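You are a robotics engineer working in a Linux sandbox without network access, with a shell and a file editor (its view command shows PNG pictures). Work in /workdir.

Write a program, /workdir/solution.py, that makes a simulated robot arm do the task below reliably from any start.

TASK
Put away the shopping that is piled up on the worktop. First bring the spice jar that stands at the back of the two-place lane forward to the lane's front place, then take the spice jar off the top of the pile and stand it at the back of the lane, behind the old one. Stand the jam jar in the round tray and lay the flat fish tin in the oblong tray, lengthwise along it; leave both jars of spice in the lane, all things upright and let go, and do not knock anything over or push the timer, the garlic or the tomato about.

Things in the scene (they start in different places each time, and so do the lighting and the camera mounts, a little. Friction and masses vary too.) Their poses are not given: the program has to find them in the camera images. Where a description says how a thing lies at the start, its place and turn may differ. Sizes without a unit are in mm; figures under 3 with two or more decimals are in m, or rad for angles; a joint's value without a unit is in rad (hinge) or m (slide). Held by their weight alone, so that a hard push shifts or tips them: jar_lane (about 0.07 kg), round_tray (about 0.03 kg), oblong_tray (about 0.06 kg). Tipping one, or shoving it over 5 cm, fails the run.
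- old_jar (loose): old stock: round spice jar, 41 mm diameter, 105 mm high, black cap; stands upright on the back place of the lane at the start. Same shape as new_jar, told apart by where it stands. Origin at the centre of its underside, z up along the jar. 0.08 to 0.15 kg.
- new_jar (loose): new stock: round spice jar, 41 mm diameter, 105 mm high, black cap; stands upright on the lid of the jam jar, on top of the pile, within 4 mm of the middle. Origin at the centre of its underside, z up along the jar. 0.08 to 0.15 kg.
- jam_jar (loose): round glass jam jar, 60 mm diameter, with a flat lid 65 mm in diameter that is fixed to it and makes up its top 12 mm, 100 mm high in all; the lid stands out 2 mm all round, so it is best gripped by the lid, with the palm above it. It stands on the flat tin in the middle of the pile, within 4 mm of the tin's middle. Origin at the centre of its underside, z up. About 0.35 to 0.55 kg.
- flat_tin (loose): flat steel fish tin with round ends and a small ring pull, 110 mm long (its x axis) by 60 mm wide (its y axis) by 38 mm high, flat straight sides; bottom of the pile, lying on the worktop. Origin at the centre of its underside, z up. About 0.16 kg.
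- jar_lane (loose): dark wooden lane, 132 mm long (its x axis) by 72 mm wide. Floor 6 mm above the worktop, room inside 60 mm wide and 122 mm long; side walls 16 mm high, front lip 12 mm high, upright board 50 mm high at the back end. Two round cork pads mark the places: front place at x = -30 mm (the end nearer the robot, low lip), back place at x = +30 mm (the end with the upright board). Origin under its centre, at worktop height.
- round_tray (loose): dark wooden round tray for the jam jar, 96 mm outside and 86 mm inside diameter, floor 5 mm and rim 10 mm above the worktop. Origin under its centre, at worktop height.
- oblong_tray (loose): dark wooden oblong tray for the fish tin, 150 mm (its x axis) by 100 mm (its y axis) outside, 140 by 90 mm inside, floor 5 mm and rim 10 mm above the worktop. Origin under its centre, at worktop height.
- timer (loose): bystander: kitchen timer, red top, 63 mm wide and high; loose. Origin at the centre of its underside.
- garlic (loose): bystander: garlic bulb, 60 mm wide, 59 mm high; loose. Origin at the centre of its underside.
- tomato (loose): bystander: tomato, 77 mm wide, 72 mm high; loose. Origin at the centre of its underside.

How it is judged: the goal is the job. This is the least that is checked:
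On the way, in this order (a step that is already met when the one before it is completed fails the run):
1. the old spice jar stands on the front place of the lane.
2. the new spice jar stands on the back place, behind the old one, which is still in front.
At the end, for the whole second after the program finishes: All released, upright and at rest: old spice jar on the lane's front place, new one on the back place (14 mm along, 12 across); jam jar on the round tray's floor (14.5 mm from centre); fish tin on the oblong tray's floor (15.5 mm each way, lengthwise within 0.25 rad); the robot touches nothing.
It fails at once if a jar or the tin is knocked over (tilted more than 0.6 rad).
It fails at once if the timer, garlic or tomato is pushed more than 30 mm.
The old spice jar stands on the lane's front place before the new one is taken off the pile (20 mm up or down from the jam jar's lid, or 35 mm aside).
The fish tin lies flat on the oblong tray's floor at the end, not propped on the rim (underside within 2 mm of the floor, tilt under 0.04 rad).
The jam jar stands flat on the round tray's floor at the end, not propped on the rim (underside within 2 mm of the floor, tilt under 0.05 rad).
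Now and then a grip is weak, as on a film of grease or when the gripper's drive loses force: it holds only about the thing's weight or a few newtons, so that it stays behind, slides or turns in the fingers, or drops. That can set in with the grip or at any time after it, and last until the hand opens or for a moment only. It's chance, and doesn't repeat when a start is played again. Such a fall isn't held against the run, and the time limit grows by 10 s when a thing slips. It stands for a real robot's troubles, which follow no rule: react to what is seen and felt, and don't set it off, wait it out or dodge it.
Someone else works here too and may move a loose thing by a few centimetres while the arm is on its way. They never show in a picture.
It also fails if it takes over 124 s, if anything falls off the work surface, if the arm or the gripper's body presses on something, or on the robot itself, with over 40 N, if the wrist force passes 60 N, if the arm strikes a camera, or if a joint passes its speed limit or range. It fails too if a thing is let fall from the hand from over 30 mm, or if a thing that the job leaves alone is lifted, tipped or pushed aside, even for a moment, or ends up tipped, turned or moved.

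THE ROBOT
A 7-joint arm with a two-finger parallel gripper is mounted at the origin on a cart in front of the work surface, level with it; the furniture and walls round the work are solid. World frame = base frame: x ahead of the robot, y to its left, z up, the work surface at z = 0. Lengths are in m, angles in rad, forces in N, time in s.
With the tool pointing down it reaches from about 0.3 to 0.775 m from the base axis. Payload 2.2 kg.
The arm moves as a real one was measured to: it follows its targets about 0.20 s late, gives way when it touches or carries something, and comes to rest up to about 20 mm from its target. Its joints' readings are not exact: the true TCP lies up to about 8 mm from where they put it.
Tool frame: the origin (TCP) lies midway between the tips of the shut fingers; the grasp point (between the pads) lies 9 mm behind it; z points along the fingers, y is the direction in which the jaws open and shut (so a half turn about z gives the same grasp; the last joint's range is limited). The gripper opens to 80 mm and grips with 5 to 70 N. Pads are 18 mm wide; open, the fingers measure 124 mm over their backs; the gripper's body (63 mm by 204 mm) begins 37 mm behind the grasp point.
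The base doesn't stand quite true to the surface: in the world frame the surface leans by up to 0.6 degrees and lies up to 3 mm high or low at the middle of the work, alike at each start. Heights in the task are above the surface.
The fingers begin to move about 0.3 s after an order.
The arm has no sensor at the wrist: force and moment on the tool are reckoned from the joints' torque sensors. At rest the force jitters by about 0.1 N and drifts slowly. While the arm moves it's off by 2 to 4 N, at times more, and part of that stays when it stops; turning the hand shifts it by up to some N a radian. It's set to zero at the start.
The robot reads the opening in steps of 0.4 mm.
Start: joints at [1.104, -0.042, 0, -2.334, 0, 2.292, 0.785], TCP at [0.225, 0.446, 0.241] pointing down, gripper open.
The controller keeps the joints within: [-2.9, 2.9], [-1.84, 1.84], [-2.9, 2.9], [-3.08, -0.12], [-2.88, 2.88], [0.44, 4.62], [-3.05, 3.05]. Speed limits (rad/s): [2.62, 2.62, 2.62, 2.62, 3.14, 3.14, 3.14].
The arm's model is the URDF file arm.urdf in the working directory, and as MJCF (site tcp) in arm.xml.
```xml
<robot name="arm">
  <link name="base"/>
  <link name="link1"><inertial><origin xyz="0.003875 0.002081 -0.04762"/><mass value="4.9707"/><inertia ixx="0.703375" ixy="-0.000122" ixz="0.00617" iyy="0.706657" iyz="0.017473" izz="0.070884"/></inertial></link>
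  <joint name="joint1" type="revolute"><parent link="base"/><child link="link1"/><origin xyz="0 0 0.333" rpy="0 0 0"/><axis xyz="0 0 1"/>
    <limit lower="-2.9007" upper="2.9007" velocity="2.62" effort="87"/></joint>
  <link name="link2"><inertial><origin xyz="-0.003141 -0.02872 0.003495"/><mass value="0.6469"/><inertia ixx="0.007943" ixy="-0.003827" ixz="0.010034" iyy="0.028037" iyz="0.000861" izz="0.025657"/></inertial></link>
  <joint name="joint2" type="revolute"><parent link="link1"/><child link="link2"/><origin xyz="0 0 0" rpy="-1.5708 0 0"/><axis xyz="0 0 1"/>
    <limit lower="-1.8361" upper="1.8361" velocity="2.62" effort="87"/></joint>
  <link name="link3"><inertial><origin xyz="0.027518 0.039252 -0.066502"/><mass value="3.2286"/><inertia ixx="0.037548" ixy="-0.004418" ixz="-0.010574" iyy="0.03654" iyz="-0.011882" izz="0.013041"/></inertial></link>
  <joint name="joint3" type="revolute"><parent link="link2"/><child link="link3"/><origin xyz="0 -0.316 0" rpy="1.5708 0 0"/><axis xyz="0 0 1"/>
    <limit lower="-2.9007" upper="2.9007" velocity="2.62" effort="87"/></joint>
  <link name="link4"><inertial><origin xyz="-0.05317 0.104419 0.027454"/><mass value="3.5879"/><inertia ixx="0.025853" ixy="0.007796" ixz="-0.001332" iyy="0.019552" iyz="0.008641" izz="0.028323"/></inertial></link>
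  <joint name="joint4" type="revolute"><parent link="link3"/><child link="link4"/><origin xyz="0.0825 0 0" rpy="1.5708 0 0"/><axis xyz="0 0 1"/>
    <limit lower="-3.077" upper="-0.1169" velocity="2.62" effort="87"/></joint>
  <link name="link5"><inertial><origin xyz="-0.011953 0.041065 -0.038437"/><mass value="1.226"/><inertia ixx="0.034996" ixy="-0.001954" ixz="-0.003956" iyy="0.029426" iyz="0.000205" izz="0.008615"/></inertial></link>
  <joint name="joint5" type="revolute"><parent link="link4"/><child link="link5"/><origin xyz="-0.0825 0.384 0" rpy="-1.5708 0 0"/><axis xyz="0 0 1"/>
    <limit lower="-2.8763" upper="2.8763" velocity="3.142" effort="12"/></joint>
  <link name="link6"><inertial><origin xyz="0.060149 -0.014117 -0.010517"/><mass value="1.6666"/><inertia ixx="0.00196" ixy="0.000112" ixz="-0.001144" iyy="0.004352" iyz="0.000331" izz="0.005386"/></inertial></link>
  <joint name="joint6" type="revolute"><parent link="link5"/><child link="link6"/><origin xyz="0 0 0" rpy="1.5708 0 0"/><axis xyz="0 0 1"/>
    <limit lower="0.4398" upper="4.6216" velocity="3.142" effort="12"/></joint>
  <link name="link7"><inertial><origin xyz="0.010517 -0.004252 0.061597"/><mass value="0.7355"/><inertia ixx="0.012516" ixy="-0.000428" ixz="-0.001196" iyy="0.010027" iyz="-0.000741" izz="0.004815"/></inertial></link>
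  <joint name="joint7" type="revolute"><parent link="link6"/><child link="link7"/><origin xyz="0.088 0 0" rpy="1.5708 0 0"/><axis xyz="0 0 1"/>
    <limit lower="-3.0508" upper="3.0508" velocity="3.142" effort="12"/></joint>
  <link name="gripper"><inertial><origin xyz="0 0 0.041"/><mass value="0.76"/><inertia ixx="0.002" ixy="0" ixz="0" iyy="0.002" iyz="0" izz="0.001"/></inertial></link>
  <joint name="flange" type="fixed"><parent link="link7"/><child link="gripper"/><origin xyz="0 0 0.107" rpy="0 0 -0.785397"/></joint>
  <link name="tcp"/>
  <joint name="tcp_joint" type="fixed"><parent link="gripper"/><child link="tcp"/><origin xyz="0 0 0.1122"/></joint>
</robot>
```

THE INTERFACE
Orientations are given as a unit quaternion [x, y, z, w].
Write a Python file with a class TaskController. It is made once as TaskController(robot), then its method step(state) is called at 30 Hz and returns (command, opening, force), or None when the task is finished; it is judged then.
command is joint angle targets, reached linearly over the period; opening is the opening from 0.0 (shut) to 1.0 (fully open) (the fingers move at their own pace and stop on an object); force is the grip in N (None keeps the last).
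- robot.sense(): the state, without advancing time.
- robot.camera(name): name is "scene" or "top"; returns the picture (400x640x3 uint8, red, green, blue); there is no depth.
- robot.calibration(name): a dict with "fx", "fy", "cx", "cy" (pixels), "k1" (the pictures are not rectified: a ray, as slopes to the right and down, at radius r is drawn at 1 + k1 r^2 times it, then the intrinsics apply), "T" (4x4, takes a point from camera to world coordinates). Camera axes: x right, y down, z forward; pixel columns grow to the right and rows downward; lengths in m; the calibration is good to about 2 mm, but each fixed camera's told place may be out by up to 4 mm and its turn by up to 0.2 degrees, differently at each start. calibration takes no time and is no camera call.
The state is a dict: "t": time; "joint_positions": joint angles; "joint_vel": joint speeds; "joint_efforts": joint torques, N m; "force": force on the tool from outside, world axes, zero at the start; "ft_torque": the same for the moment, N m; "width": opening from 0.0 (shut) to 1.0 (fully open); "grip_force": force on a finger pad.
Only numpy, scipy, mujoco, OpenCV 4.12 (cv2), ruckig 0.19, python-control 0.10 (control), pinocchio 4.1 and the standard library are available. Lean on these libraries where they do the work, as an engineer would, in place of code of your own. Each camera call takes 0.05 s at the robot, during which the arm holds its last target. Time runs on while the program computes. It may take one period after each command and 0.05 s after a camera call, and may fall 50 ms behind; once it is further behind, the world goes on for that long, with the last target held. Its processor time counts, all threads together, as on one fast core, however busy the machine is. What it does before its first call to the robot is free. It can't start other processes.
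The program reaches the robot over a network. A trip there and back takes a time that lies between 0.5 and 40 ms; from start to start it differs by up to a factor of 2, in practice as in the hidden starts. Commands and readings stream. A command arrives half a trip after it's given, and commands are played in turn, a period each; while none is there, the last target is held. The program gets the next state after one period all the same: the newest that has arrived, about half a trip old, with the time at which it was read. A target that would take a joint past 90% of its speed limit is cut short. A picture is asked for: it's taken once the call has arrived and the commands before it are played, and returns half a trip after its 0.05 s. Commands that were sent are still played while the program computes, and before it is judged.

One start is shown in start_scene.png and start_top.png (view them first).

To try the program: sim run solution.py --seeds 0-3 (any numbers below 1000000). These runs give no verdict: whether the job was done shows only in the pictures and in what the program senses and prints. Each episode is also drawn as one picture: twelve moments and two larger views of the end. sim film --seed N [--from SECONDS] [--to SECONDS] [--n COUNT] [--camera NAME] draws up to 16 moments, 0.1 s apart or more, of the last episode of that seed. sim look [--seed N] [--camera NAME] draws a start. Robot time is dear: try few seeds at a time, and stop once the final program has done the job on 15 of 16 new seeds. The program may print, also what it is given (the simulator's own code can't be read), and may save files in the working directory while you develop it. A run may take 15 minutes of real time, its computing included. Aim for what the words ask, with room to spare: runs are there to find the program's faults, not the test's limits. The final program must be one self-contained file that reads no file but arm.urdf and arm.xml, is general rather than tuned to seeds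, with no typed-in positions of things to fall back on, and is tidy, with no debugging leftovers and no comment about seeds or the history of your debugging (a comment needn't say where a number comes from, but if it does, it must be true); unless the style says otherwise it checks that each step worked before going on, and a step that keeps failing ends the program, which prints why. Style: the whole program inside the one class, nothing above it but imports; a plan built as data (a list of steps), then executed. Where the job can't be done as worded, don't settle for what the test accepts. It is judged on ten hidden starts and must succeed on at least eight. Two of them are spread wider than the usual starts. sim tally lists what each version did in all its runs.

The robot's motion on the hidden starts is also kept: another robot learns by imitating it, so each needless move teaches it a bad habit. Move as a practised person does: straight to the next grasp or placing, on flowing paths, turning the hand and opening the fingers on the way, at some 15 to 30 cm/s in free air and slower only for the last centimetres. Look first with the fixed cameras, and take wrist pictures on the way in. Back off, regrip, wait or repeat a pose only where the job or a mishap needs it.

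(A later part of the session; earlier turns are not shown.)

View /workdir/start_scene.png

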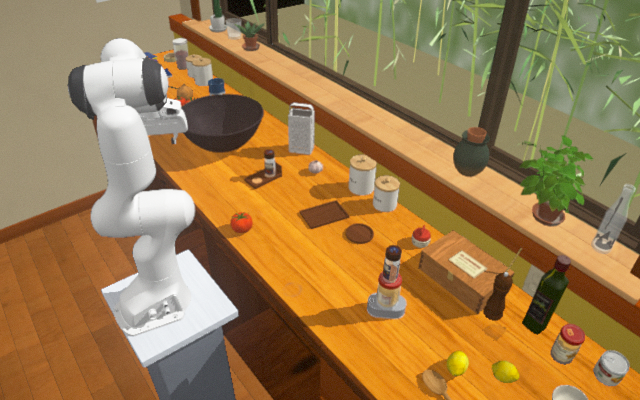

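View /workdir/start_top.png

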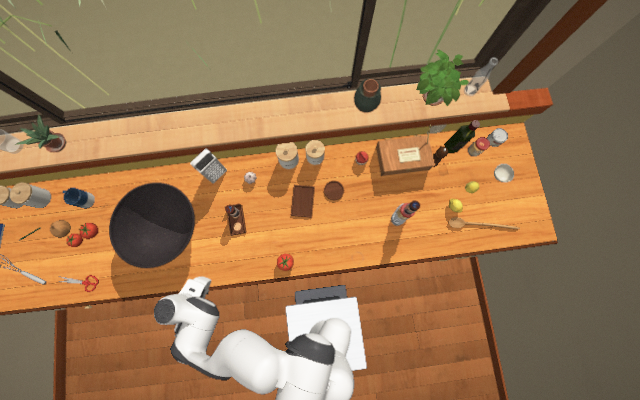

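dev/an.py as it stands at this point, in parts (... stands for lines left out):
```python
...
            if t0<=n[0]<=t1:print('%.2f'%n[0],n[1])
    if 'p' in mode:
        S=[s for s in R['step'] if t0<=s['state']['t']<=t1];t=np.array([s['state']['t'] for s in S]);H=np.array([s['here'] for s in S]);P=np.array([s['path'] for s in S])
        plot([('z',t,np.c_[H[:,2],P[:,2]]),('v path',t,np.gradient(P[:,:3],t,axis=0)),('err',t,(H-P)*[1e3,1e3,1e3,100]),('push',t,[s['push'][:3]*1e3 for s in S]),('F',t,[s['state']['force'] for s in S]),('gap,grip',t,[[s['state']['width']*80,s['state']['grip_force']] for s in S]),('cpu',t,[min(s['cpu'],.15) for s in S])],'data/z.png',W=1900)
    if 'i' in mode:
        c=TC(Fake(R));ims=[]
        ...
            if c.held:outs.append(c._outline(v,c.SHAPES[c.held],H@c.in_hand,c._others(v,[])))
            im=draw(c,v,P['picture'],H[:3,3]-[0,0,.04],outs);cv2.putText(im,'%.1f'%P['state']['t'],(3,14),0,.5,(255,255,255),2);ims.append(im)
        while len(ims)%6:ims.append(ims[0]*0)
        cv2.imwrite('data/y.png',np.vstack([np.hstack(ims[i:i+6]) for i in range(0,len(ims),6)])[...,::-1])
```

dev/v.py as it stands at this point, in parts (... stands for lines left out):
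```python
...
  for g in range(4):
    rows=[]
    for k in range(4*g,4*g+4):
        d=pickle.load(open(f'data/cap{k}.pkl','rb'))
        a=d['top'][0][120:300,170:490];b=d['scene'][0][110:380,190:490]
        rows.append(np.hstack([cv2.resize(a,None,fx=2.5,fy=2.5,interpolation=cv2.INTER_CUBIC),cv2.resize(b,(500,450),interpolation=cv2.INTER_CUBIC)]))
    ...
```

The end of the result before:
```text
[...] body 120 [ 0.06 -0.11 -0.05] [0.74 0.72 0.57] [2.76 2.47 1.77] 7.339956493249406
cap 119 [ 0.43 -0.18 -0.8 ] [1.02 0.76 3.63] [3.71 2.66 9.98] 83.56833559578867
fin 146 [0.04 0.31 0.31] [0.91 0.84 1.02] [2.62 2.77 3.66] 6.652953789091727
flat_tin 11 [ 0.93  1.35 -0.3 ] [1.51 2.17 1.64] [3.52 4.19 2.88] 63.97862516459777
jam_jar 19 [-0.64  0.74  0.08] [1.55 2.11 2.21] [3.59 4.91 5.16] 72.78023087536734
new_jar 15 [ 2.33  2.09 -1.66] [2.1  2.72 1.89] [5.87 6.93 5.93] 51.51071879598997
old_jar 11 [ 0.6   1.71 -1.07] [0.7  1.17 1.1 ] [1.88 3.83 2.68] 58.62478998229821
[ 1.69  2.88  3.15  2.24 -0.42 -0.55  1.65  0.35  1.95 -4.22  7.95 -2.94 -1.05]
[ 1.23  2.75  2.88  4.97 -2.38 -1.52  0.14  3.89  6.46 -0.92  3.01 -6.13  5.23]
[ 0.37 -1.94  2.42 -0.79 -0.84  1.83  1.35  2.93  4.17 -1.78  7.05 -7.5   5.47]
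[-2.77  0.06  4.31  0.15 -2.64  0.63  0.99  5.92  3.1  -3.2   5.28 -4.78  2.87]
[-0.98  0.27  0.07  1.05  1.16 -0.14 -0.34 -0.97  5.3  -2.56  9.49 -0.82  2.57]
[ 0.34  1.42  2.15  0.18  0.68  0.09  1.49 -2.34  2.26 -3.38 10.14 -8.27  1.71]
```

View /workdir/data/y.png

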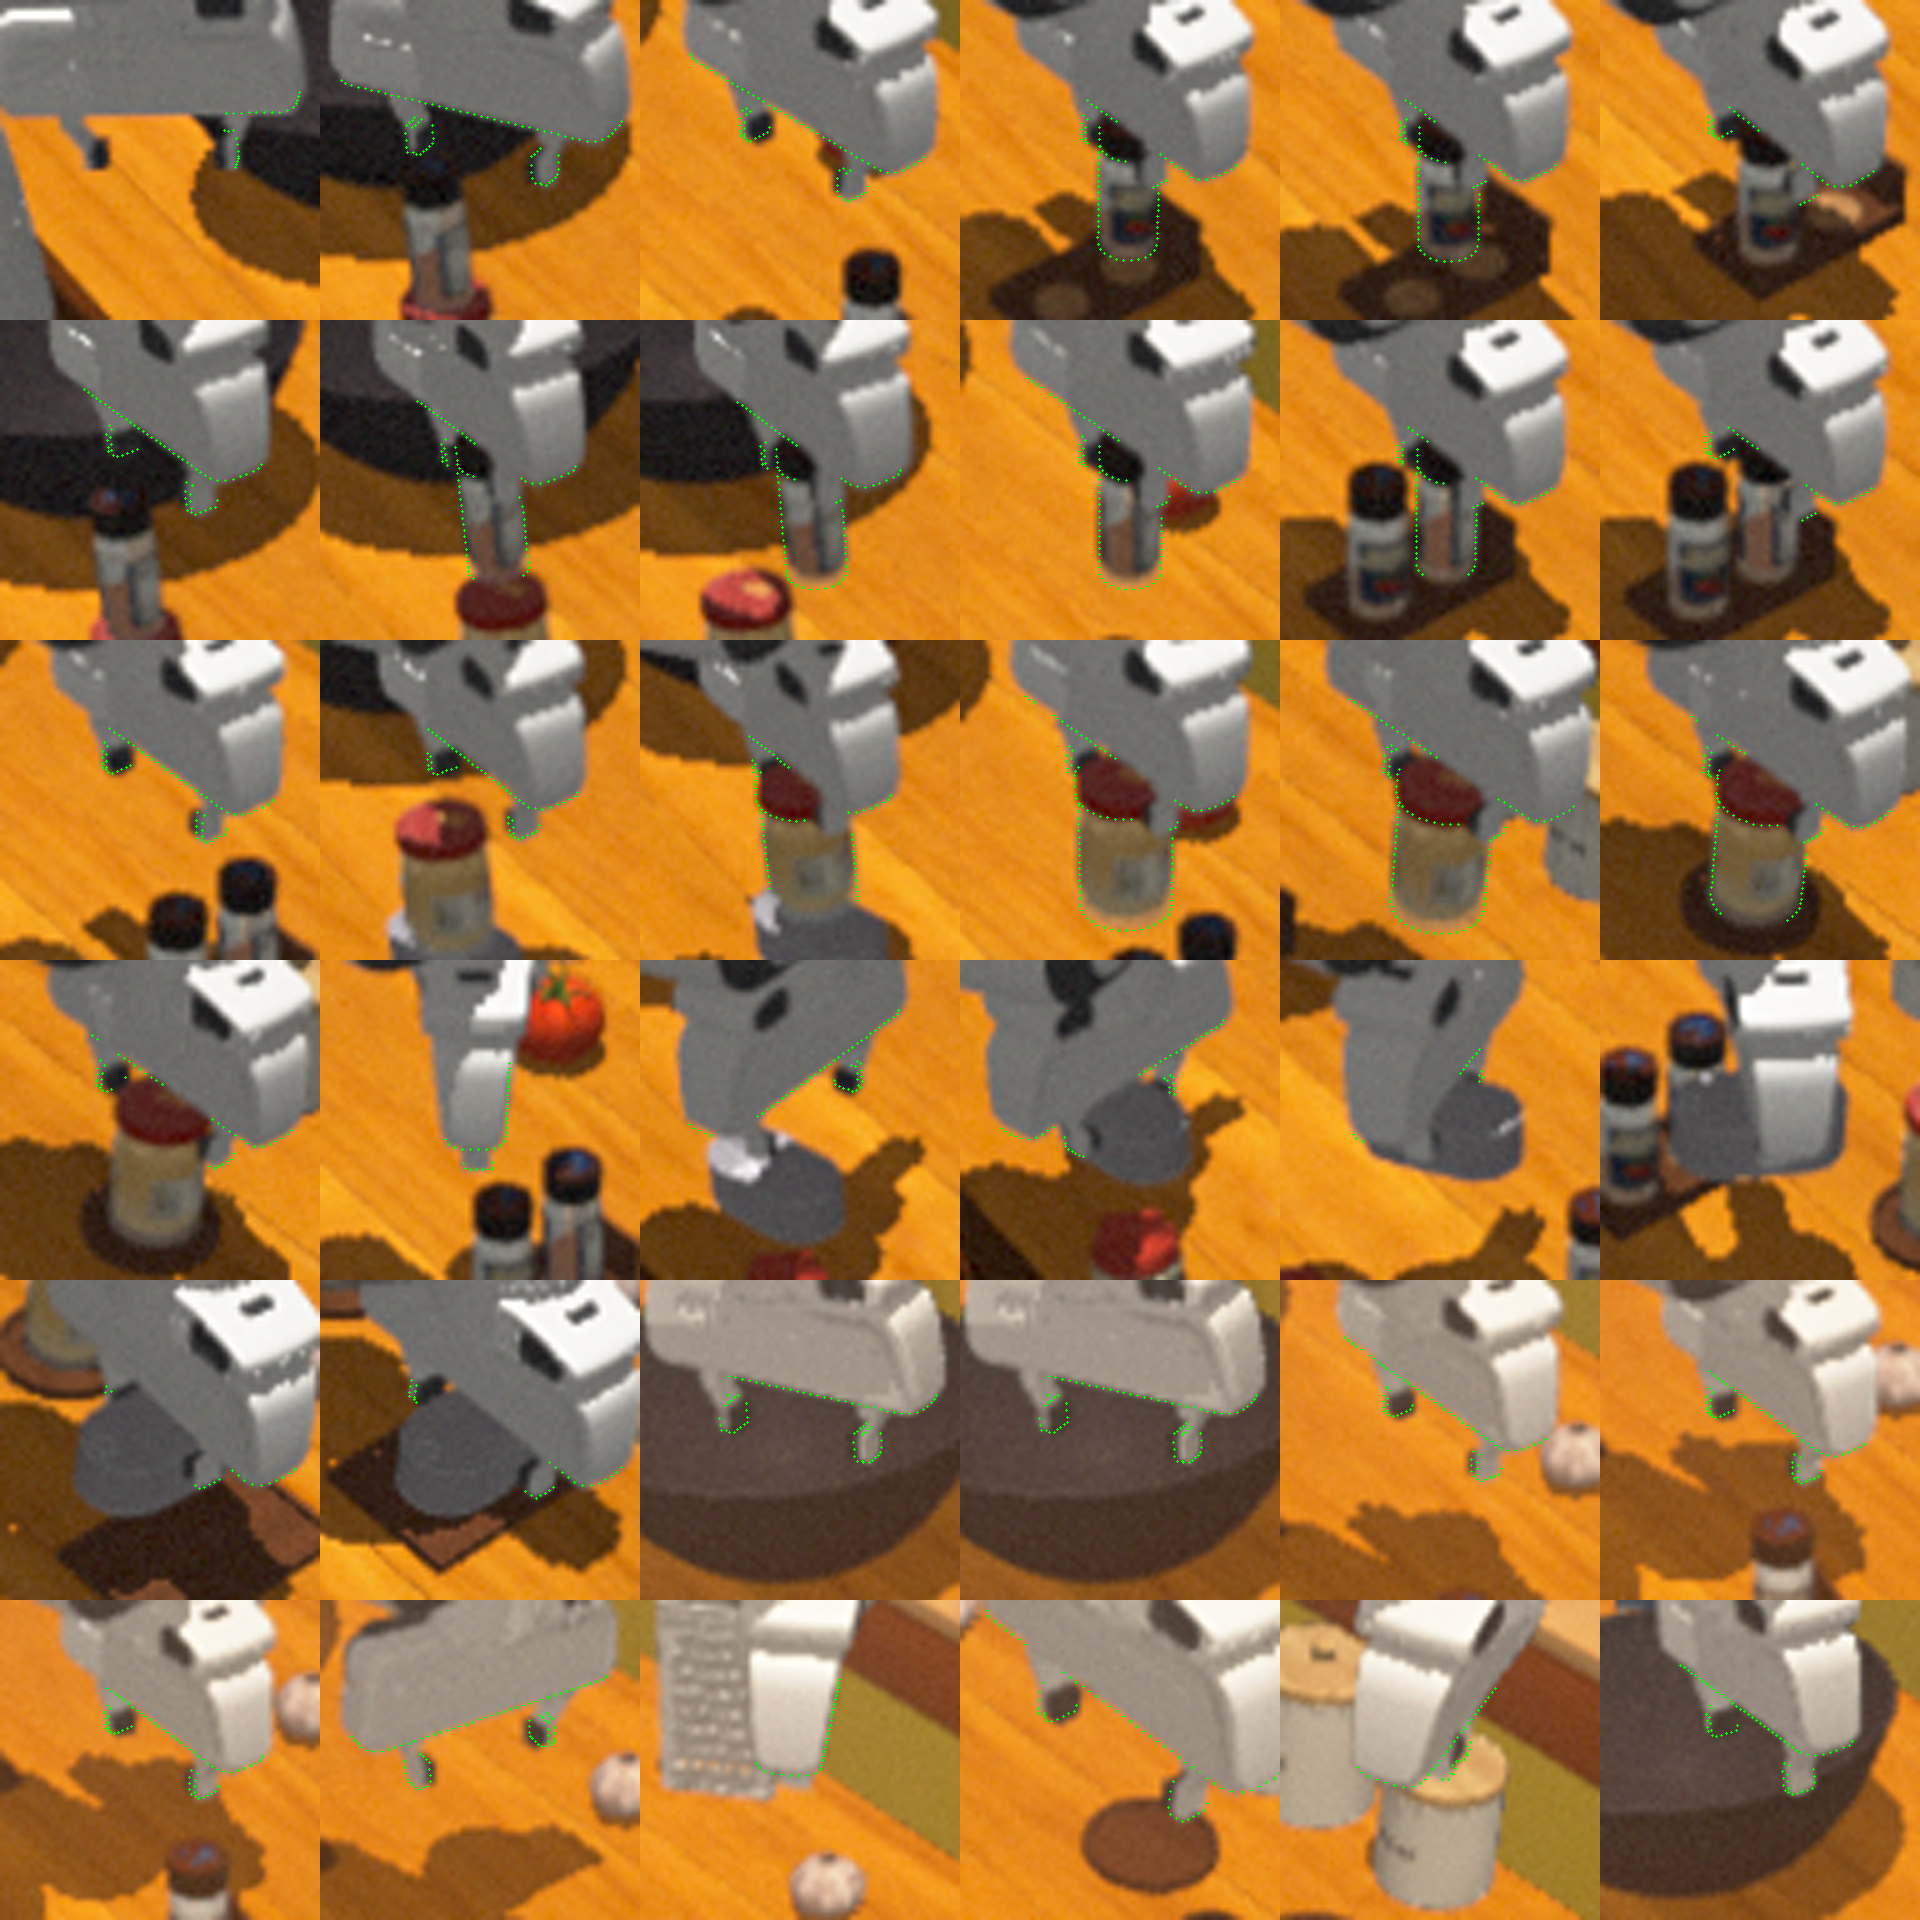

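```bash
cd /workdir; python - <<'E'
exec(open('dev/ed.py').read())
# ---- head
cut(H,"    # The arm's own marks","    CAMERAS =",'''    # The arm's own marks: a fingertip (from its gripping face), the lower edge of the hand's body,
    # and the dark cap on top of the wrist, placed in link 6's frame.
    FINGERTIP = [(0, .0108, .0093, .005, .002, .0015, .020, PALE)]
    PALM = [(0, 0, .0187, .0972, .012, .0487, .0492, PALE)]
    WRIST_CAP = [(0, 0, .0305, .0335, .0305, 0, .0005, DARK)]
    WRIST_CAP_POSE = np.array([[1, 0, 0, .091], [0, 0, 1, .068], [0, -1, 0, .003], [0, 0, 0, 1]])

''')
sub(H,"AREA = (.26, .90","AREA = (.30, .90")
sub(H,"SHUTTER = .05 ","SHUTTER = .055")
sub(H,"[.004] * 7","[.005] * 7")
sub(H,"        self.taken_from = None              # where that thing stood\n","        self.taken_from, self.taken_at = None, None     # where that thing stood, and the joints then\n        self.slid = np.eye(4)               # how it has since moved in the hand\n        self.bumps = np.zeros((0, 3))       # obstacles known only by touch\n")
sub(H,"    CLEARANCE = .018\n","    CLEARANCE = .018\n    LEVEL = np.array([1, 1, 0, 1, 1])\n    UP = np.array([0, 0, 1, 0, 0])\n    LENGTHS = np.array([1, 1, 0, .06, .06])     # how far a change of place moves the fingers sideways\n")
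# ---- see
sub(S,'''    def _pose(position, yaw=0.0):
        c, s = np.cos(yaw), np.sin(yaw)
        x, y, z = position
        return np.array([[c, -s, 0, x], [s, c, 0, y], [0, 0, 1, z], [0, 0, 0, 1.0]])''','''    def _pose(position, yaw=0.0, lean=0.0):
        """A pose turned by yaw about the vertical, then leant about its own x axis."""
        c, s, cl, sl = np.cos(yaw), np.sin(yaw), np.cos(lean), np.sin(lean)
        x, y, z = position
        return np.array([[c, -s * cl, s * sl, x], [s, c * cl, -c * sl, y], [0, sl, cl, z], [0, 0, 0, 1.0]])''')
sub(S,"side * (opening / 2 + .008), 0))","side * (opening / 2 + .011), 0))")
sub(S,"(0, 0, .012, .011, .002, -.002, .046, -1)","(0, 0, .012, .012, .002, -.002, .046, -1)")
sub(S,"the hand's body and the two fingers (the last two)","then the hand's body (two) and the fingers (two)")
# ---- move
cut(M,"    # The hand's path, as","    def _here",'''    # A place of the hand is (x, y, z, yaw, lean), and its path is a sum of strokes. A stroke is two smooth changes
    # of velocity, so strokes can overlap, be added while others run, or be cut short, and the path stays smooth.

    def _coordinates(self, pose):
        """The place of a hand pose, with the yaw on the turn that the last joint is on."""
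        q = self.state["joint_positions"]
        near = q[0] + q[2] - q[6] + np.pi / 4
        return np.r_[pose[:3, 3], near + self._wrap(self._yaw(pose) - near, 2 * np.pi), np.arcsin(pose[2, 1])]

''')
sub(M,"np.zeros((0, 6))","np.zeros((0, 7))")
sub(M,"abs(shift[3]) / self.TURN_RATE, .6 * ramp)","abs(shift[3]) / self.TURN_RATE, abs(shift[4]) / .6, .6 * ramp)")
sub(M,"at a place, pointing down, with","at a place, with")
sub(M,"self._pose(place[:3], place[3])","self._pose(place[:3], *place[3:])")
sub(M,"self._pose(wanted[:3], wanted[3])","self._pose(wanted[:3], *wanted[3:])")
cut(M,"        rate = to_joints[:, [0","        inertial =",'''        per_place = np.c_[to_joints[:, [0, 1, 2, 5]], to_joints[:, 3:5] @ [np.cos(place[3]), np.sin(place[3])]]
        rate = per_place @ (after - before) / (2 * dt)
        acceleration = per_place @ (after - 2 * place + before) / dt ** 2
''')
sub(M,"FRICTION * np.tanh","FRICTION * np.tanh")
sub(H,"[.75, .95, 0, .9, 0, .5, .33]","[.75, .95, 0, .9, .3, .5, .33]")
sub(M,"self.clutter[self.clutter > 0]]]","self.clutter[self.clutter > 0]], self.bumps]")
cut(M,"    def _hand_blocks","    def _travel",'''    def _hand_blocks(self, opening):
        """The hand as blocks: (x, half length, half width, corner radius, height of the underside)."""
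        return [(0, .028, .102, .012, .046), (0, .011, opening / 2 + .020, .002, 0)]

    def _held_block(self):
        _, _, a, b, r = self.SHAPES[self.held][-1][:5]
        return self.in_hand[0, 3], a + .001, b + .001, r, self.in_hand[2, 3]

    @staticmethod
    def _distances(places, block, points):
        """From a block of the hand, at each place, to each point: the level distance, and the underside's height there."""
        x, a, b, r, bottom = block
        dx, dy = points[:, 0] - places[:, :1], points[:, 1] - places[:, 1:2]
        c, s, lean = np.cos(places[:, 3:4]), np.sin(places[:, 3:4]), places[:, 4:]
        side = c * dy - s * dx + bottom * np.sin(lean)
        b = b * np.cos(lean) + .04 * np.maximum(-np.sign(side) * np.sin(lean), 0)
        u, v = abs(c * dx + s * dy - x) - a + r, abs(side) - b + r
        level = np.hypot(np.maximum(u, 0), np.maximum(v, 0)) + np.minimum(np.maximum(u, v), 0) - r
        return level, bottom * np.cos(lean) + np.clip(side, -b, b) * np.tan(lean)

''')
sub(M,"shift = (goal - start) * [1, 1, 0, 1]","shift = (goal - start) * self.LEVEL")
sub(M,"(places - start) * [1, 1, 0, .1]","(places - start) * self.LENGTHS")
sub(M,'''            near = self._distances(places, block, points) < margin[:, None]
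            floor = np.maximum(floor, (near * points[:, 2]).max(1) + self.CLEARANCE - block[4])
''','''            level, underside = self._distances(places, block, points)
            needed = np.where(level < margin[:, None], points[:, 2] - underside, -block[4])
            floor = np.maximum(floor, needed.max(1) + self.CLEARANCE)
''')
sub(M,"(0, 0, top - start[2], 0)","self.UP * (top - start[2])")
sub(M,"(0, 0, last - top, 0)","self.UP * (last - top)")
# ---- track
sub(T,'def _look(self, cameras=CAMERAS):','def _look(self, cameras=CAMERAS):')
sub(T,'''        views = []
        for camera in cameras:''','''        views = []
        for camera in reversed(cameras):''')
sub(T,'''                self._true_arm(view, rate)
            views.append(view)
''','''                self._true_arm(view, rate)
            if self.held:
                self._reckon_hold()
            views.insert(0, view)
''')
cut(T,'        others = self._others(view, [])\n','    def _true_arm','''        others, count = self._others(view, []), len(view["arm"])
        marks = [self._outline(view, self.FINGERTIP, hand @ self._pose((0, 0, 0), yaw) @ self._pose((0, view["opening"] / 2, 0)),
                               others[:count - 2] + others[count:]) for yaw in (0, np.pi)]
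        palm = self._outline(view, self.PALM, hand, others[:count - 4] + others[count - 2:])
        lower = (palm["points"] - hand[:3, 3]) @ hand[:3, 2] < self.PALM[0][5] + .0002
        return marks + [{key: values[lower] for key, values in palm.items()}]

''')
sub(T,"the fingertips from the side","fingertips and palm from the side")
sub(T,'''                points, slopes = outline["points"], outline["slopes"]
                joints''','''                miss = miss - self.swell[view["camera"]][outline["colour"]]
                points, slopes = outline["points"], outline["slopes"]
                joints''')
sub(T,"np.diag([.001, .001, .001, .008])","np.diag([.001, .001, .001, .006])")
sub(T,'''            if other != name and self._distances(np.r_[pose[:3, 3], self._yaw(pose)][None], (0, a, b, r, 0), point[None]) < 0:
''','''            place = np.array([[*pose[:3, 3], self._yaw(pose), 0]])
            if other != name and self._distances(place, (0, a, b, r, 0), point[None])[0] < 0:
''')
cut(T,"        self.clutter = np.where(covered",None,'''        self.clutter = np.where(covered, self.clutter, 0)
        count, labels = cv2.connectedComponents((seen & ~covered).astype(np.uint8))
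        for label in range(1, count):
            blob = labels == label
            if (heights[blob] > 0).sum() < 4:
                continue
            height = np.median(heights[blob & (heights > 0)])
            self.clutter[blob] = height
            if height > .11:
                # Where the side view shows bare wood under a tall thing, what is seen from above is an overhang.
                rays = self._grid(.01, .035)[blob] - eye
                ground = eye + rays * (.01 - eye[2]) / rays[:, 2:]
                bare = self._sample(foreign[0], self._project("scene", ground[None]))[0] < .15
                rim = (eye + rays * (height - eye[2]) / rays[:, 2:])[bare]
                if bare.sum() > 12:
                    cells = np.rint((rim[:, :2] - self.AREA[::2]) / .01).astype(int)
                    self.clutter[tuple(np.clip(cells, 0, np.array(blob.shape) - 1).T)] = height

    def _reckon_hold(self):
        """The held thing's pose in the hand: the jaws centre it and square it up."""
        x, _, z = np.linalg.solve(self._hand(self.taken_at), self.taken_from)[:3, 3]
        self.in_hand = self.slid @ self._pose((x, 0, z))

    def _has_slid(self, view):
        """Looks whether the held thing has slid down or swung in the fingers, and if so notes how it hangs now."""
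        name, hand = self.held, self._hand(view["q"])
        pose, slides = hand @ self.in_hand, np.outer(np.arange(0, .032, .002), [0, 0, -1])
        found, shown = self._match([view], {name: pose}, slides)
        if shown < 15:
            return False
        if found.max() > 1.15 * found[0] + 2:
            pose = self._pose(slides[found.argmax()]) @ pose
        along, jaws, up = hand[:3, :3].T
        swing = np.r_[np.cross(jaws, pose[:3, 3] - hand[:3, 3] - .009 * up), jaws]
        freedom = np.c_[.002 * np.r_[along, 0, 0, 0], .0015 * np.r_[jaws, 0, 0, 0], .005 * np.r_[up, 0, 0, 0], .05 * swing]
        pose = self._fit([view], name, pose, freedom)
        hangs = np.linalg.solve(hand, pose)
        slide, swung = self.in_hand[2, 3] - hangs[2, 3], abs(self.in_hand[0, 2] - hangs[0, 2])
        if (slide < .005 and swung < .1) or self._score([view], name, pose)[0] < .45:
            return False
        self.slid = hangs @ np.linalg.inv(self.in_hand) @ self.slid
        self.in_hand = hangs
        return True
''')
# ---- job
cut(J,"    def _crowding","    def _line_up",'''    def _crowding(self, places, opening, without):
        """For each place of the hand, how far it comes within a safe distance of anything."""
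        points, worst = self._obstacles(without), 0
        near = np.linalg.norm(points[:, :2] - places[0, :2], axis=1) < .16
        points = points[near & (points[:, 2] > places[:, 2].min() - .008)]
        for block in self._hand_blocks(opening):
            level, underside = self._distances(places, block, points)
            free = np.maximum(level, places[:, 2:3] + underside - points[:, 2] + .007)
            worst = np.maximum(worst, .015 - free.min(1, initial=1))
        return worst

    def _choose_grasp(self, step):
        """The grasp with the most room at both ends and the least turning."""
        name, pose, target = step["thing"], self.poses[step["thing"]], self._place_of(step)
        now, full = self._end()[3], step["depth"]
        if name in self.ROUND:
            yaws = now + np.arange(-6, 7) * np.pi / 12
            if step["holder"] not in self.ROUND:
                yaws = now + self._wrap(self._yaw(target) - now) + np.arange(-6, 7) * np.pi / 8
            options = [(first, second, 0, depth, 0) for first in yaws for second in yaws
                       for depth in {full, min(full, .025), .017}]
        else:
            lie = now + self._wrap(self._yaw(pose) - now)
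            options = [(yaw, yaw + self._wrap(self._yaw(target) - yaw), shift, depth, lean)
                       for yaw in lie + np.array([0, -np.pi, np.pi]) for shift in (0, -.007, .007, -.014, .014)
                       for depth, lean in [(full, 0), (.018, 0), (.014, 0), (.02, -.15), (.02, .15), (.018, -.28), (.018, .28)]]
        first, second, shift, depth, lean = np.array(options).T
        cost = .002 * (abs(first - now) + 1.1 * abs(second - first)) + .15 * abs(shift) + .3 * (full - depth) + .02 * abs(lean)
        if step["holder"] not in self.ROUND:
            cost += .004 * abs(self._wrap(second - self._yaw(target)))
        for end, yaw, tilt, worth in ((pose, first, lean, 1), (target, second, 0 * lean, 1 if name in self.ROUND else .4)):
            places = np.c_[end[0, 3] + shift * np.cos(yaw), end[1, 3] + shift * np.sin(yaw),
                           end[2, 3] + self._height_of(name) - depth, yaw, tilt]
            distinct, which = np.unique(places, axis=0, return_inverse=True)
            last_joint = np.arctan2(end[1, 3], end[0, 3]) - yaw + np.pi / 4
            cost += worth * self._crowding(distinct, step["opening"], [name])[which] + (abs(last_joint) > 2.7)
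        return dict(zip(("yaw", "release yaw", "shift", "depth", "lean"), options[np.argmin(cost)]))

    def _grasp_place(self, step):
        name, grasp = step["thing"], self.grasp
        pose, yaw = self.poses[name], grasp["yaw"]
        if name not in self.ROUND:
            yaw += self._wrap(self._yaw(pose) - yaw)
        point = self._pose(pose[:3, 3], yaw) @ [grasp["shift"], 0, self._height_of(name) - grasp["depth"], 1]
        return np.r_[point[:3], yaw, grasp["lean"]]

    def _place_for(self, pose, yaw, lean=0.0):
        """The hand's place for standing the held thing at a pose. With a lean, it is set on one edge and tips flat."""
        edge = np.array([0, -np.sign(lean) * self._width_of(self.held) / 2, 0])
        tipped = self._pose(pose[:3, 3], yaw) @ self._pose(edge, 0, lean)
        return np.r_[(tipped @ np.r_[-edge - self.in_hand[:3, 3], 1])[:3], yaw, lean]

    def _choose_release(self, step):
        """How the held thing is to be set down, as (x, y, turn, lean): the tin may go aside and lean to make room."""
        if self.held in self.ROUND:
            return 0, 0, 0, 0
        options = [(x, y, turn, lean) for x in (0, -.006, .006) for y in (0, -.004, .004, -.007, .007)
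                   for turn in (0, -.07, .07) for lean in (0, -.12, .12, -.24, .24, -.36, .36) if abs(y) + .05 * abs(turn) < .008]
        places = np.array([self._release_place(step, option) for option in options])
        cost = self._crowding(places, step["opening"], [step["holder"]]) + abs(np.array(options)) @ [.3, .4, .025, .025]
        return options[np.argmin(cost)]

    def _release_place(self, step, release):
        x, y, turn, lean = release
        target, yaw = self._place_of(step), self.grasp["release yaw"]
        if self.held not in self.ROUND:
            yaw += self._wrap(self._yaw(target) - yaw) + turn
        return self._place_for(target @ self._pose((x, y, 0)), yaw, lean)

    def _approach(self, name, aim, above):
        """Sets off for a height above aim(), watching the named thing on the way in. Returns any trouble."""
        goal = aim()
        begin, end = self._travel(goal + self.UP * above)
        last = max(end - .7, self._end_time() - .8)
        for moment in [*np.arange(last - .8, begin + .3, -.8)[::-1], last]:
            if trouble := (yield from self._until(moment)):
                return trouble
            views = yield from self._look()
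            if self.held and (self._has_slid(views[0]) or self._mishap()):
                return self._mishap() or self.SLIPPING
            lost = yield from self._track(views, self._neighbours(name))
            change = np.linalg.norm((aim() - goal) * self.LENGTHS)
            if change > .012:
                self._say(f"{name} has moved by {1000 * change:.0f} mm")
                if self._end_time() > self._soon() + self.RAMP:
                    self._brake()
                return self.MOVED
        if trouble := (yield from self._until(self._end_time() - .5)):
            return trouble
        return f"{name} is not where it was" if name in lost else None

    def _note_bump(self):
        """Remembers an obstacle under that end of the hand's body which the moment on the tool points to."""
        hand = self._hand(self.state["joint_positions"])
        moment = self.state["ft_torque"] @ hand[:3, 0]
        if abs(moment) > .06 * max(self.state["force"][2], 3):
            points = [hand @ [x, np.sign(moment) * .095, .065, 1] for x in (-.02, -.01, 0, .01, .02)]
            self.bumps = np.vstack([self.bumps, np.array(points)[:, :3]])

''')
sub(H,'SLIPPING, DROPPED = "slipping in the fingers", "dropped"','SLIPPING, DROPPED, MOVED = "slipping in the fingers", "dropped", "the goal does not stay put"')
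sub(J,"(goal - self._end()) * [1, 1, 0, 1]\n","(goal - self._end()) * self.LEVEL\n")
cut(J,'''        self.grasp = self._choose_grasp(step)''','''    def _close_in''','''        for _ in range(self.TRIES):
            self.grasp = self._choose_grasp(step)
            yield
            trouble = yield from self._approach(name, lambda: self._grasp_place(step), self.grasp["depth"] + .028)
            if trouble != self.MOVED:
                break
        return trouble or (yield from self._close_in(step))

''')
sub(J,'''        self._add(self._stroke(goal - self._end(), start, .11))
''','''        tight = self._crowding(goal[None], step["opening"], [step["thing"]])[0] > .009
        self._add(self._stroke(goal - self._end(), start, .06 if tight else .11))
''')
sub(J,'''                self._stand_at(self._here())
                return "the fingers came down on something"''','''                self._note_bump()
                self._stand_at(self._here())
                return "the hand came down on something"''')
cut(J,'''            trouble = (yield from self._grip(step)) or''','''            if trouble := (yield from self._land(step)):''','''            trouble = (yield from self._grip(step)) or (yield from self._deliver(step))
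            while trouble == self.SLIPPING and (yield from self._holds_again()):
                trouble = yield from self._deliver(step)
            if trouble != self.SLIPPING:
                return trouble
            self._say(f"{name}: {trouble}, putting it down")
''')
sub(J,'''            self.grasp = (self._end()[3], *self.grasp[1:])
''','''            self.grasp["yaw"] = self._end()[3]
''')
sub(J,"np.linalg.norm((self._grasp_place(step) - self._end())[:2]) > .012:","not self._straddles(step):")
sub(J,'''    def _grip(self, step):''','''    def _straddles(self, step):
        """Whether the open hand can get to its grasp without rising."""
        away = (self._grasp_place(step) - self._end()) * [1, 1, 0, 0, .06]
        return np.linalg.norm(away) < .010 and self._crowding(self._end()[None], step["opening"], [step["thing"]])[0] < .015

    def _holds_again(self):
        """Slows to a stop. Returns whether the grip faltered only for a moment, with the thing still as it was."""
        felt = self._mishap() == self.SLIPPING
        self._brake()
        deadline = self.state["t"] + .2
        while felt and self._mishap() and self.state["t"] < deadline:
            yield
        if not felt or self._mishap():
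            return False
        views = yield from self._look(("scene",))
        return not (self._has_slid(views[0]) or self._mishap())

    def _grip(self, step):''')
cut(J,'''        hand = self._hand(self.state["joint_positions"])
        x, _, z''','''        if self._mishap():
            return self._mishap()''','''        self.held, self.slid = name, np.eye(4)
        self.taken_from, self.taken_at = self.poses.pop(name), np.array(self.state["joint_positions"])
        self._reckon_hold()
        self.load = step["weight"]
''')
sub(J,'''            return self._mishap()
        self.load = step["weight"]
        self._add(self._stroke((0, 0, .028, 0)''','''            return self._mishap()
        self._add(self._stroke(self.UP * .028''')
sub(J,"self._check_hold(views[0]) > .005 else","self._has_slid(views[0]) else")
cut(J,'''        for _ in range(3):
            if trouble := (yield from self._approach(step["holder"]''','''    def _set_down''','''        for _ in range(self.TRIES):
            release = self._choose_release(step)
            trouble = yield from self._approach(step["holder"], lambda: self._release_place(step, release), .026)
            if trouble == self.MOVED:
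                continue
            goal = self._release_place(step, release)
            if trouble := trouble or (yield from self._set_down(goal)):
                return trouble
            if self._here()[2] - goal[2] < .004:
                return None
            views = yield from self._look()
            self._has_slid(views[0])
            yield from self._track(views, self._neighbours(step["holder"]))
            short = self._here() - self._release_place(step, release)
            if np.linalg.norm(short[:2]) < .007 and short[2] < .013:
                return None
            self._say(f"{self.held} was stopped short of its place")
            self._note_bump()
            self.touching, self.load = False, step["weight"]
        return "could not be stood on its place"

    def _landing(self, step):
        """The handiest place to put the held thing down: its own, the one it came from, or free worktop."""
        here = self._end()
        steps = np.arange(-.16, .17, .02)
        free = self._place_for(self._pose((*here[:2], 0)), here[3]) + [(x, y, 0, 0, 0) for x in steps for y in steps]
        free = free[(free[:, 0] > self.AREA[0] + .06) & (np.hypot(free[:, 0], free[:, 1]) < .72)]
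        back = self._coordinates(self._hand(self.taken_at)) - self.UP * self.slid[2, 3]
        places = np.vstack([self._release_place(step, self._choose_release(step)), back, free])
        cost = np.linalg.norm((places - here) * self.LENGTHS, axis=1)
        cost[0] -= .04
        if len(free) and cost[:2].min() > .06:
            points = self._obstacles()
            points = points[np.linalg.norm(points[:, :2] - here[:2], axis=1) < .3]
            for block in [*self._hand_blocks(step["opening"]), self._held_block()]:
                in_the_way = points[points[:, 2] > free[0, 2] + block[4] - .015]
                cost[2:] += self._distances(free, block, in_the_way)[0].min(1, initial=1) < .025
            for pose in self.poses.values():
                cost[2:] += np.linalg.norm(free[:, :2] - pose[:2, 3], axis=1) < .07
        cost[2:] += .06
        return places[np.argmin(cost)]

    def _land(self, step):
        """Puts the held thing down as soon as can be done. Returns any trouble."""
        goal = self._landing(step)
        if np.linalg.norm((goal - self._end()) * self.LENGTHS) > .006:
            self._travel(goal + self.UP * .022)
            if trouble := (yield from self._until(self._end_time() - .5, [self.DROPPED])):
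                return trouble
        return (yield from self._set_down(goal))

''')
sub(J,"(0, 0, -max(height - .016, 0), 0)","-self.UP * max(height - .016, 0)")
sub(J,"(0, 0, -min(height, .016) - .010, 0)","-self.UP * (min(height, .016) + .010)")
sub(J,"(0, 0, rise, 0)","self.UP * rise")
sub(J,"(0, 0, max(.32 - self._end()[2], 0), 0)","self.UP * max(.32 - self._end()[2], 0)")
sub(J,'''        if trouble and self.held and trouble != self.DROPPED:
            self.touching = False
            yield from self._land(step)
        self._brake()
''','''        self._brake()
        if trouble and self.held and trouble != self.DROPPED:
            yield from self._land(step)
''')
sub(J,'''        yield from self._until(self._end_time() if trouble else self._soon())
''','''        if trouble:
            yield from self._until(self._end_time())
''')
cut('dev/wrap.txt',"    def _check_hold","    def _score",'''    def _has_slid(self, view):
        r = super()._has_slid(view)
        self.put('note', self.state['t'], f'hold {self.held} {r} {np.round(self.in_hand[:3,3]*1e3,1)} {self.in_hand[0,2]:.3f}')
        return r
    def _fit(self, views, name, pose, freedom):
        r = super()._fit(views, name, pose, freedom)
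        if name == self.held:
            h = np.linalg.solve(self._hand(views[0]['q']), r); self.put('note', self.state['t'], f'hangs {np.round((h-self.in_hand)[:3,3]*1e3,1)} {h[0,2]:.3f}')
        return r
    def _choose_grasp(self, step):
        r = super()._choose_grasp(step); self.put('note', self.state['t'], f'grasp { {k: round(float(v),3) for k,v in r.items()} }'); return r
    def _choose_release(self, step):
        r = super()._choose_release(step); self.put('note', self.state['t'], f'release {r}'); return r
''')
sub('dev/an.py',"(H-P)*[1e3,1e3,1e3,100]","(H-P)*[1e3,1e3,1e3,100,100]")
E
sh dev/build.sh
cat > dev/plan.py <<'E'
import sys,time;sys.path[:0]=['.','dev']
from an import *
from armsim import Rob
ims=[]
for k in range(16):
    d=pickle.load(open(f'data/cap{k}.pkl','rb'));c=TC(Rob(d));V=[c._view(n,d[n][0],d['s']['joint_positions'],.08) for n in c.CAMERAS];c._survey(V);t=time.process_time();c._map_clutter(V);tm=time.process_time()-t
    im=c._sample(d['top'][0],c._project('top',c._grid(.002,0)))
    for i,j in np.argwhere(c.clutter>0):cv2.circle(im,(j*5,i*5),1,(0,0,255) if c.clutter[i,j]>.1 else (0,255,0),-1)
    ims.append(im[::-1,::-1].copy());print(k,round(tm,3),np.unique(c.clutter))
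    for s in c.PLAN:
        t=time.process_time();c.grasp=g=c._choose_grasp(s);t1=time.process_time();p=c._grasp_place(s);n=s['thing'];a=c._crowding(p[None],s['opening'],[n])
        c.held=n;c.in_hand=c._pose((-g['shift'],0,g['depth']-c._height_of(n)));c.poses.pop(n);r=c._choose_release(s);t2=time.process_time();q=c._release_place(s,r);b=c._crowding(q[None],s['opening'],[s['holder']]);c.held=None;c.poses[n]=c._place_of(s);c._stand_at(q)
        if a>0 or b>0 or any(r) or g['shift'] or g['lean'] or g['depth']!=s['depth']:print('   ',n,np.array(list(g.values()))*[1,1,1e3,1e3,1],r,'free',15-a*1e3,15-b*1e3,round(t1-t,3),round(t2-t1,3))
cv2.imwrite('data/y.png',np.vstack([np.hstack(ims[i:i+3]) for i in range(0,15,3)])[...,::-1])
E
OMP_NUM_THREADS=1 python dev/plan.py
```

View /workdir/data/y.png

```text
0 0.032 [0.   0.05 0.1  0.12 0.14 0.15]
1 0.023 [0.   0.05 0.07 0.11 0.12 0.15]
2 0.023 [0.   0.05 0.07 0.11 0.12 0.14 0.15]
3 0.016 [0.   0.05 0.07 0.11 0.12 0.14 0.15]
4 0.021 [0.   0.05 0.1  0.11 0.15]
    flat_tin [-1.36 -0.19 14.   18.    0.28] (0.006, 0, -0.07, 0) free [5.53] [13.74] 0.004 0.021
5 0.022 [0.   0.05 0.07 0.1  0.12 0.14 0.15]
6 0.025 [0.   0.05 0.07 0.11 0.12 0.14 0.15]
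7 0.016 [0.   0.05 0.07 0.11 0.12 0.14 0.15]
8 0.018 [0.   0.05 0.07 0.11 0.12 0.14 0.15]
9 0.015 [0.   0.05 0.11 0.12 0.15]
10 0.023 [0.   0.05 0.06 0.11 0.12 0.14 0.15]
11 0.017 [0.   0.05 0.07 0.11 0.14 0.15]
12 0.021 [0.   0.05 0.07 0.11 0.12 0.14 0.15]
    flat_tin [ 1.28  0.03  0.   20.    0.15] (0, 0, 0, 0) free [15.] [15.] 0.004 0.02
13 0.023 [0.   0.05 0.06 0.11 0.12 0.14 0.15]
    new_jar [ 0.23  0.23  0.   34.    0.  ] (0, 0, 0, 0) free [15.] [14.24] 0.004 0.001
14 0.026 [0.   0.05 0.11 0.12 0.14 0.15]
15 0.022 [0.   0.05 0.07 0.1  0.12 0.14 0.15]
```

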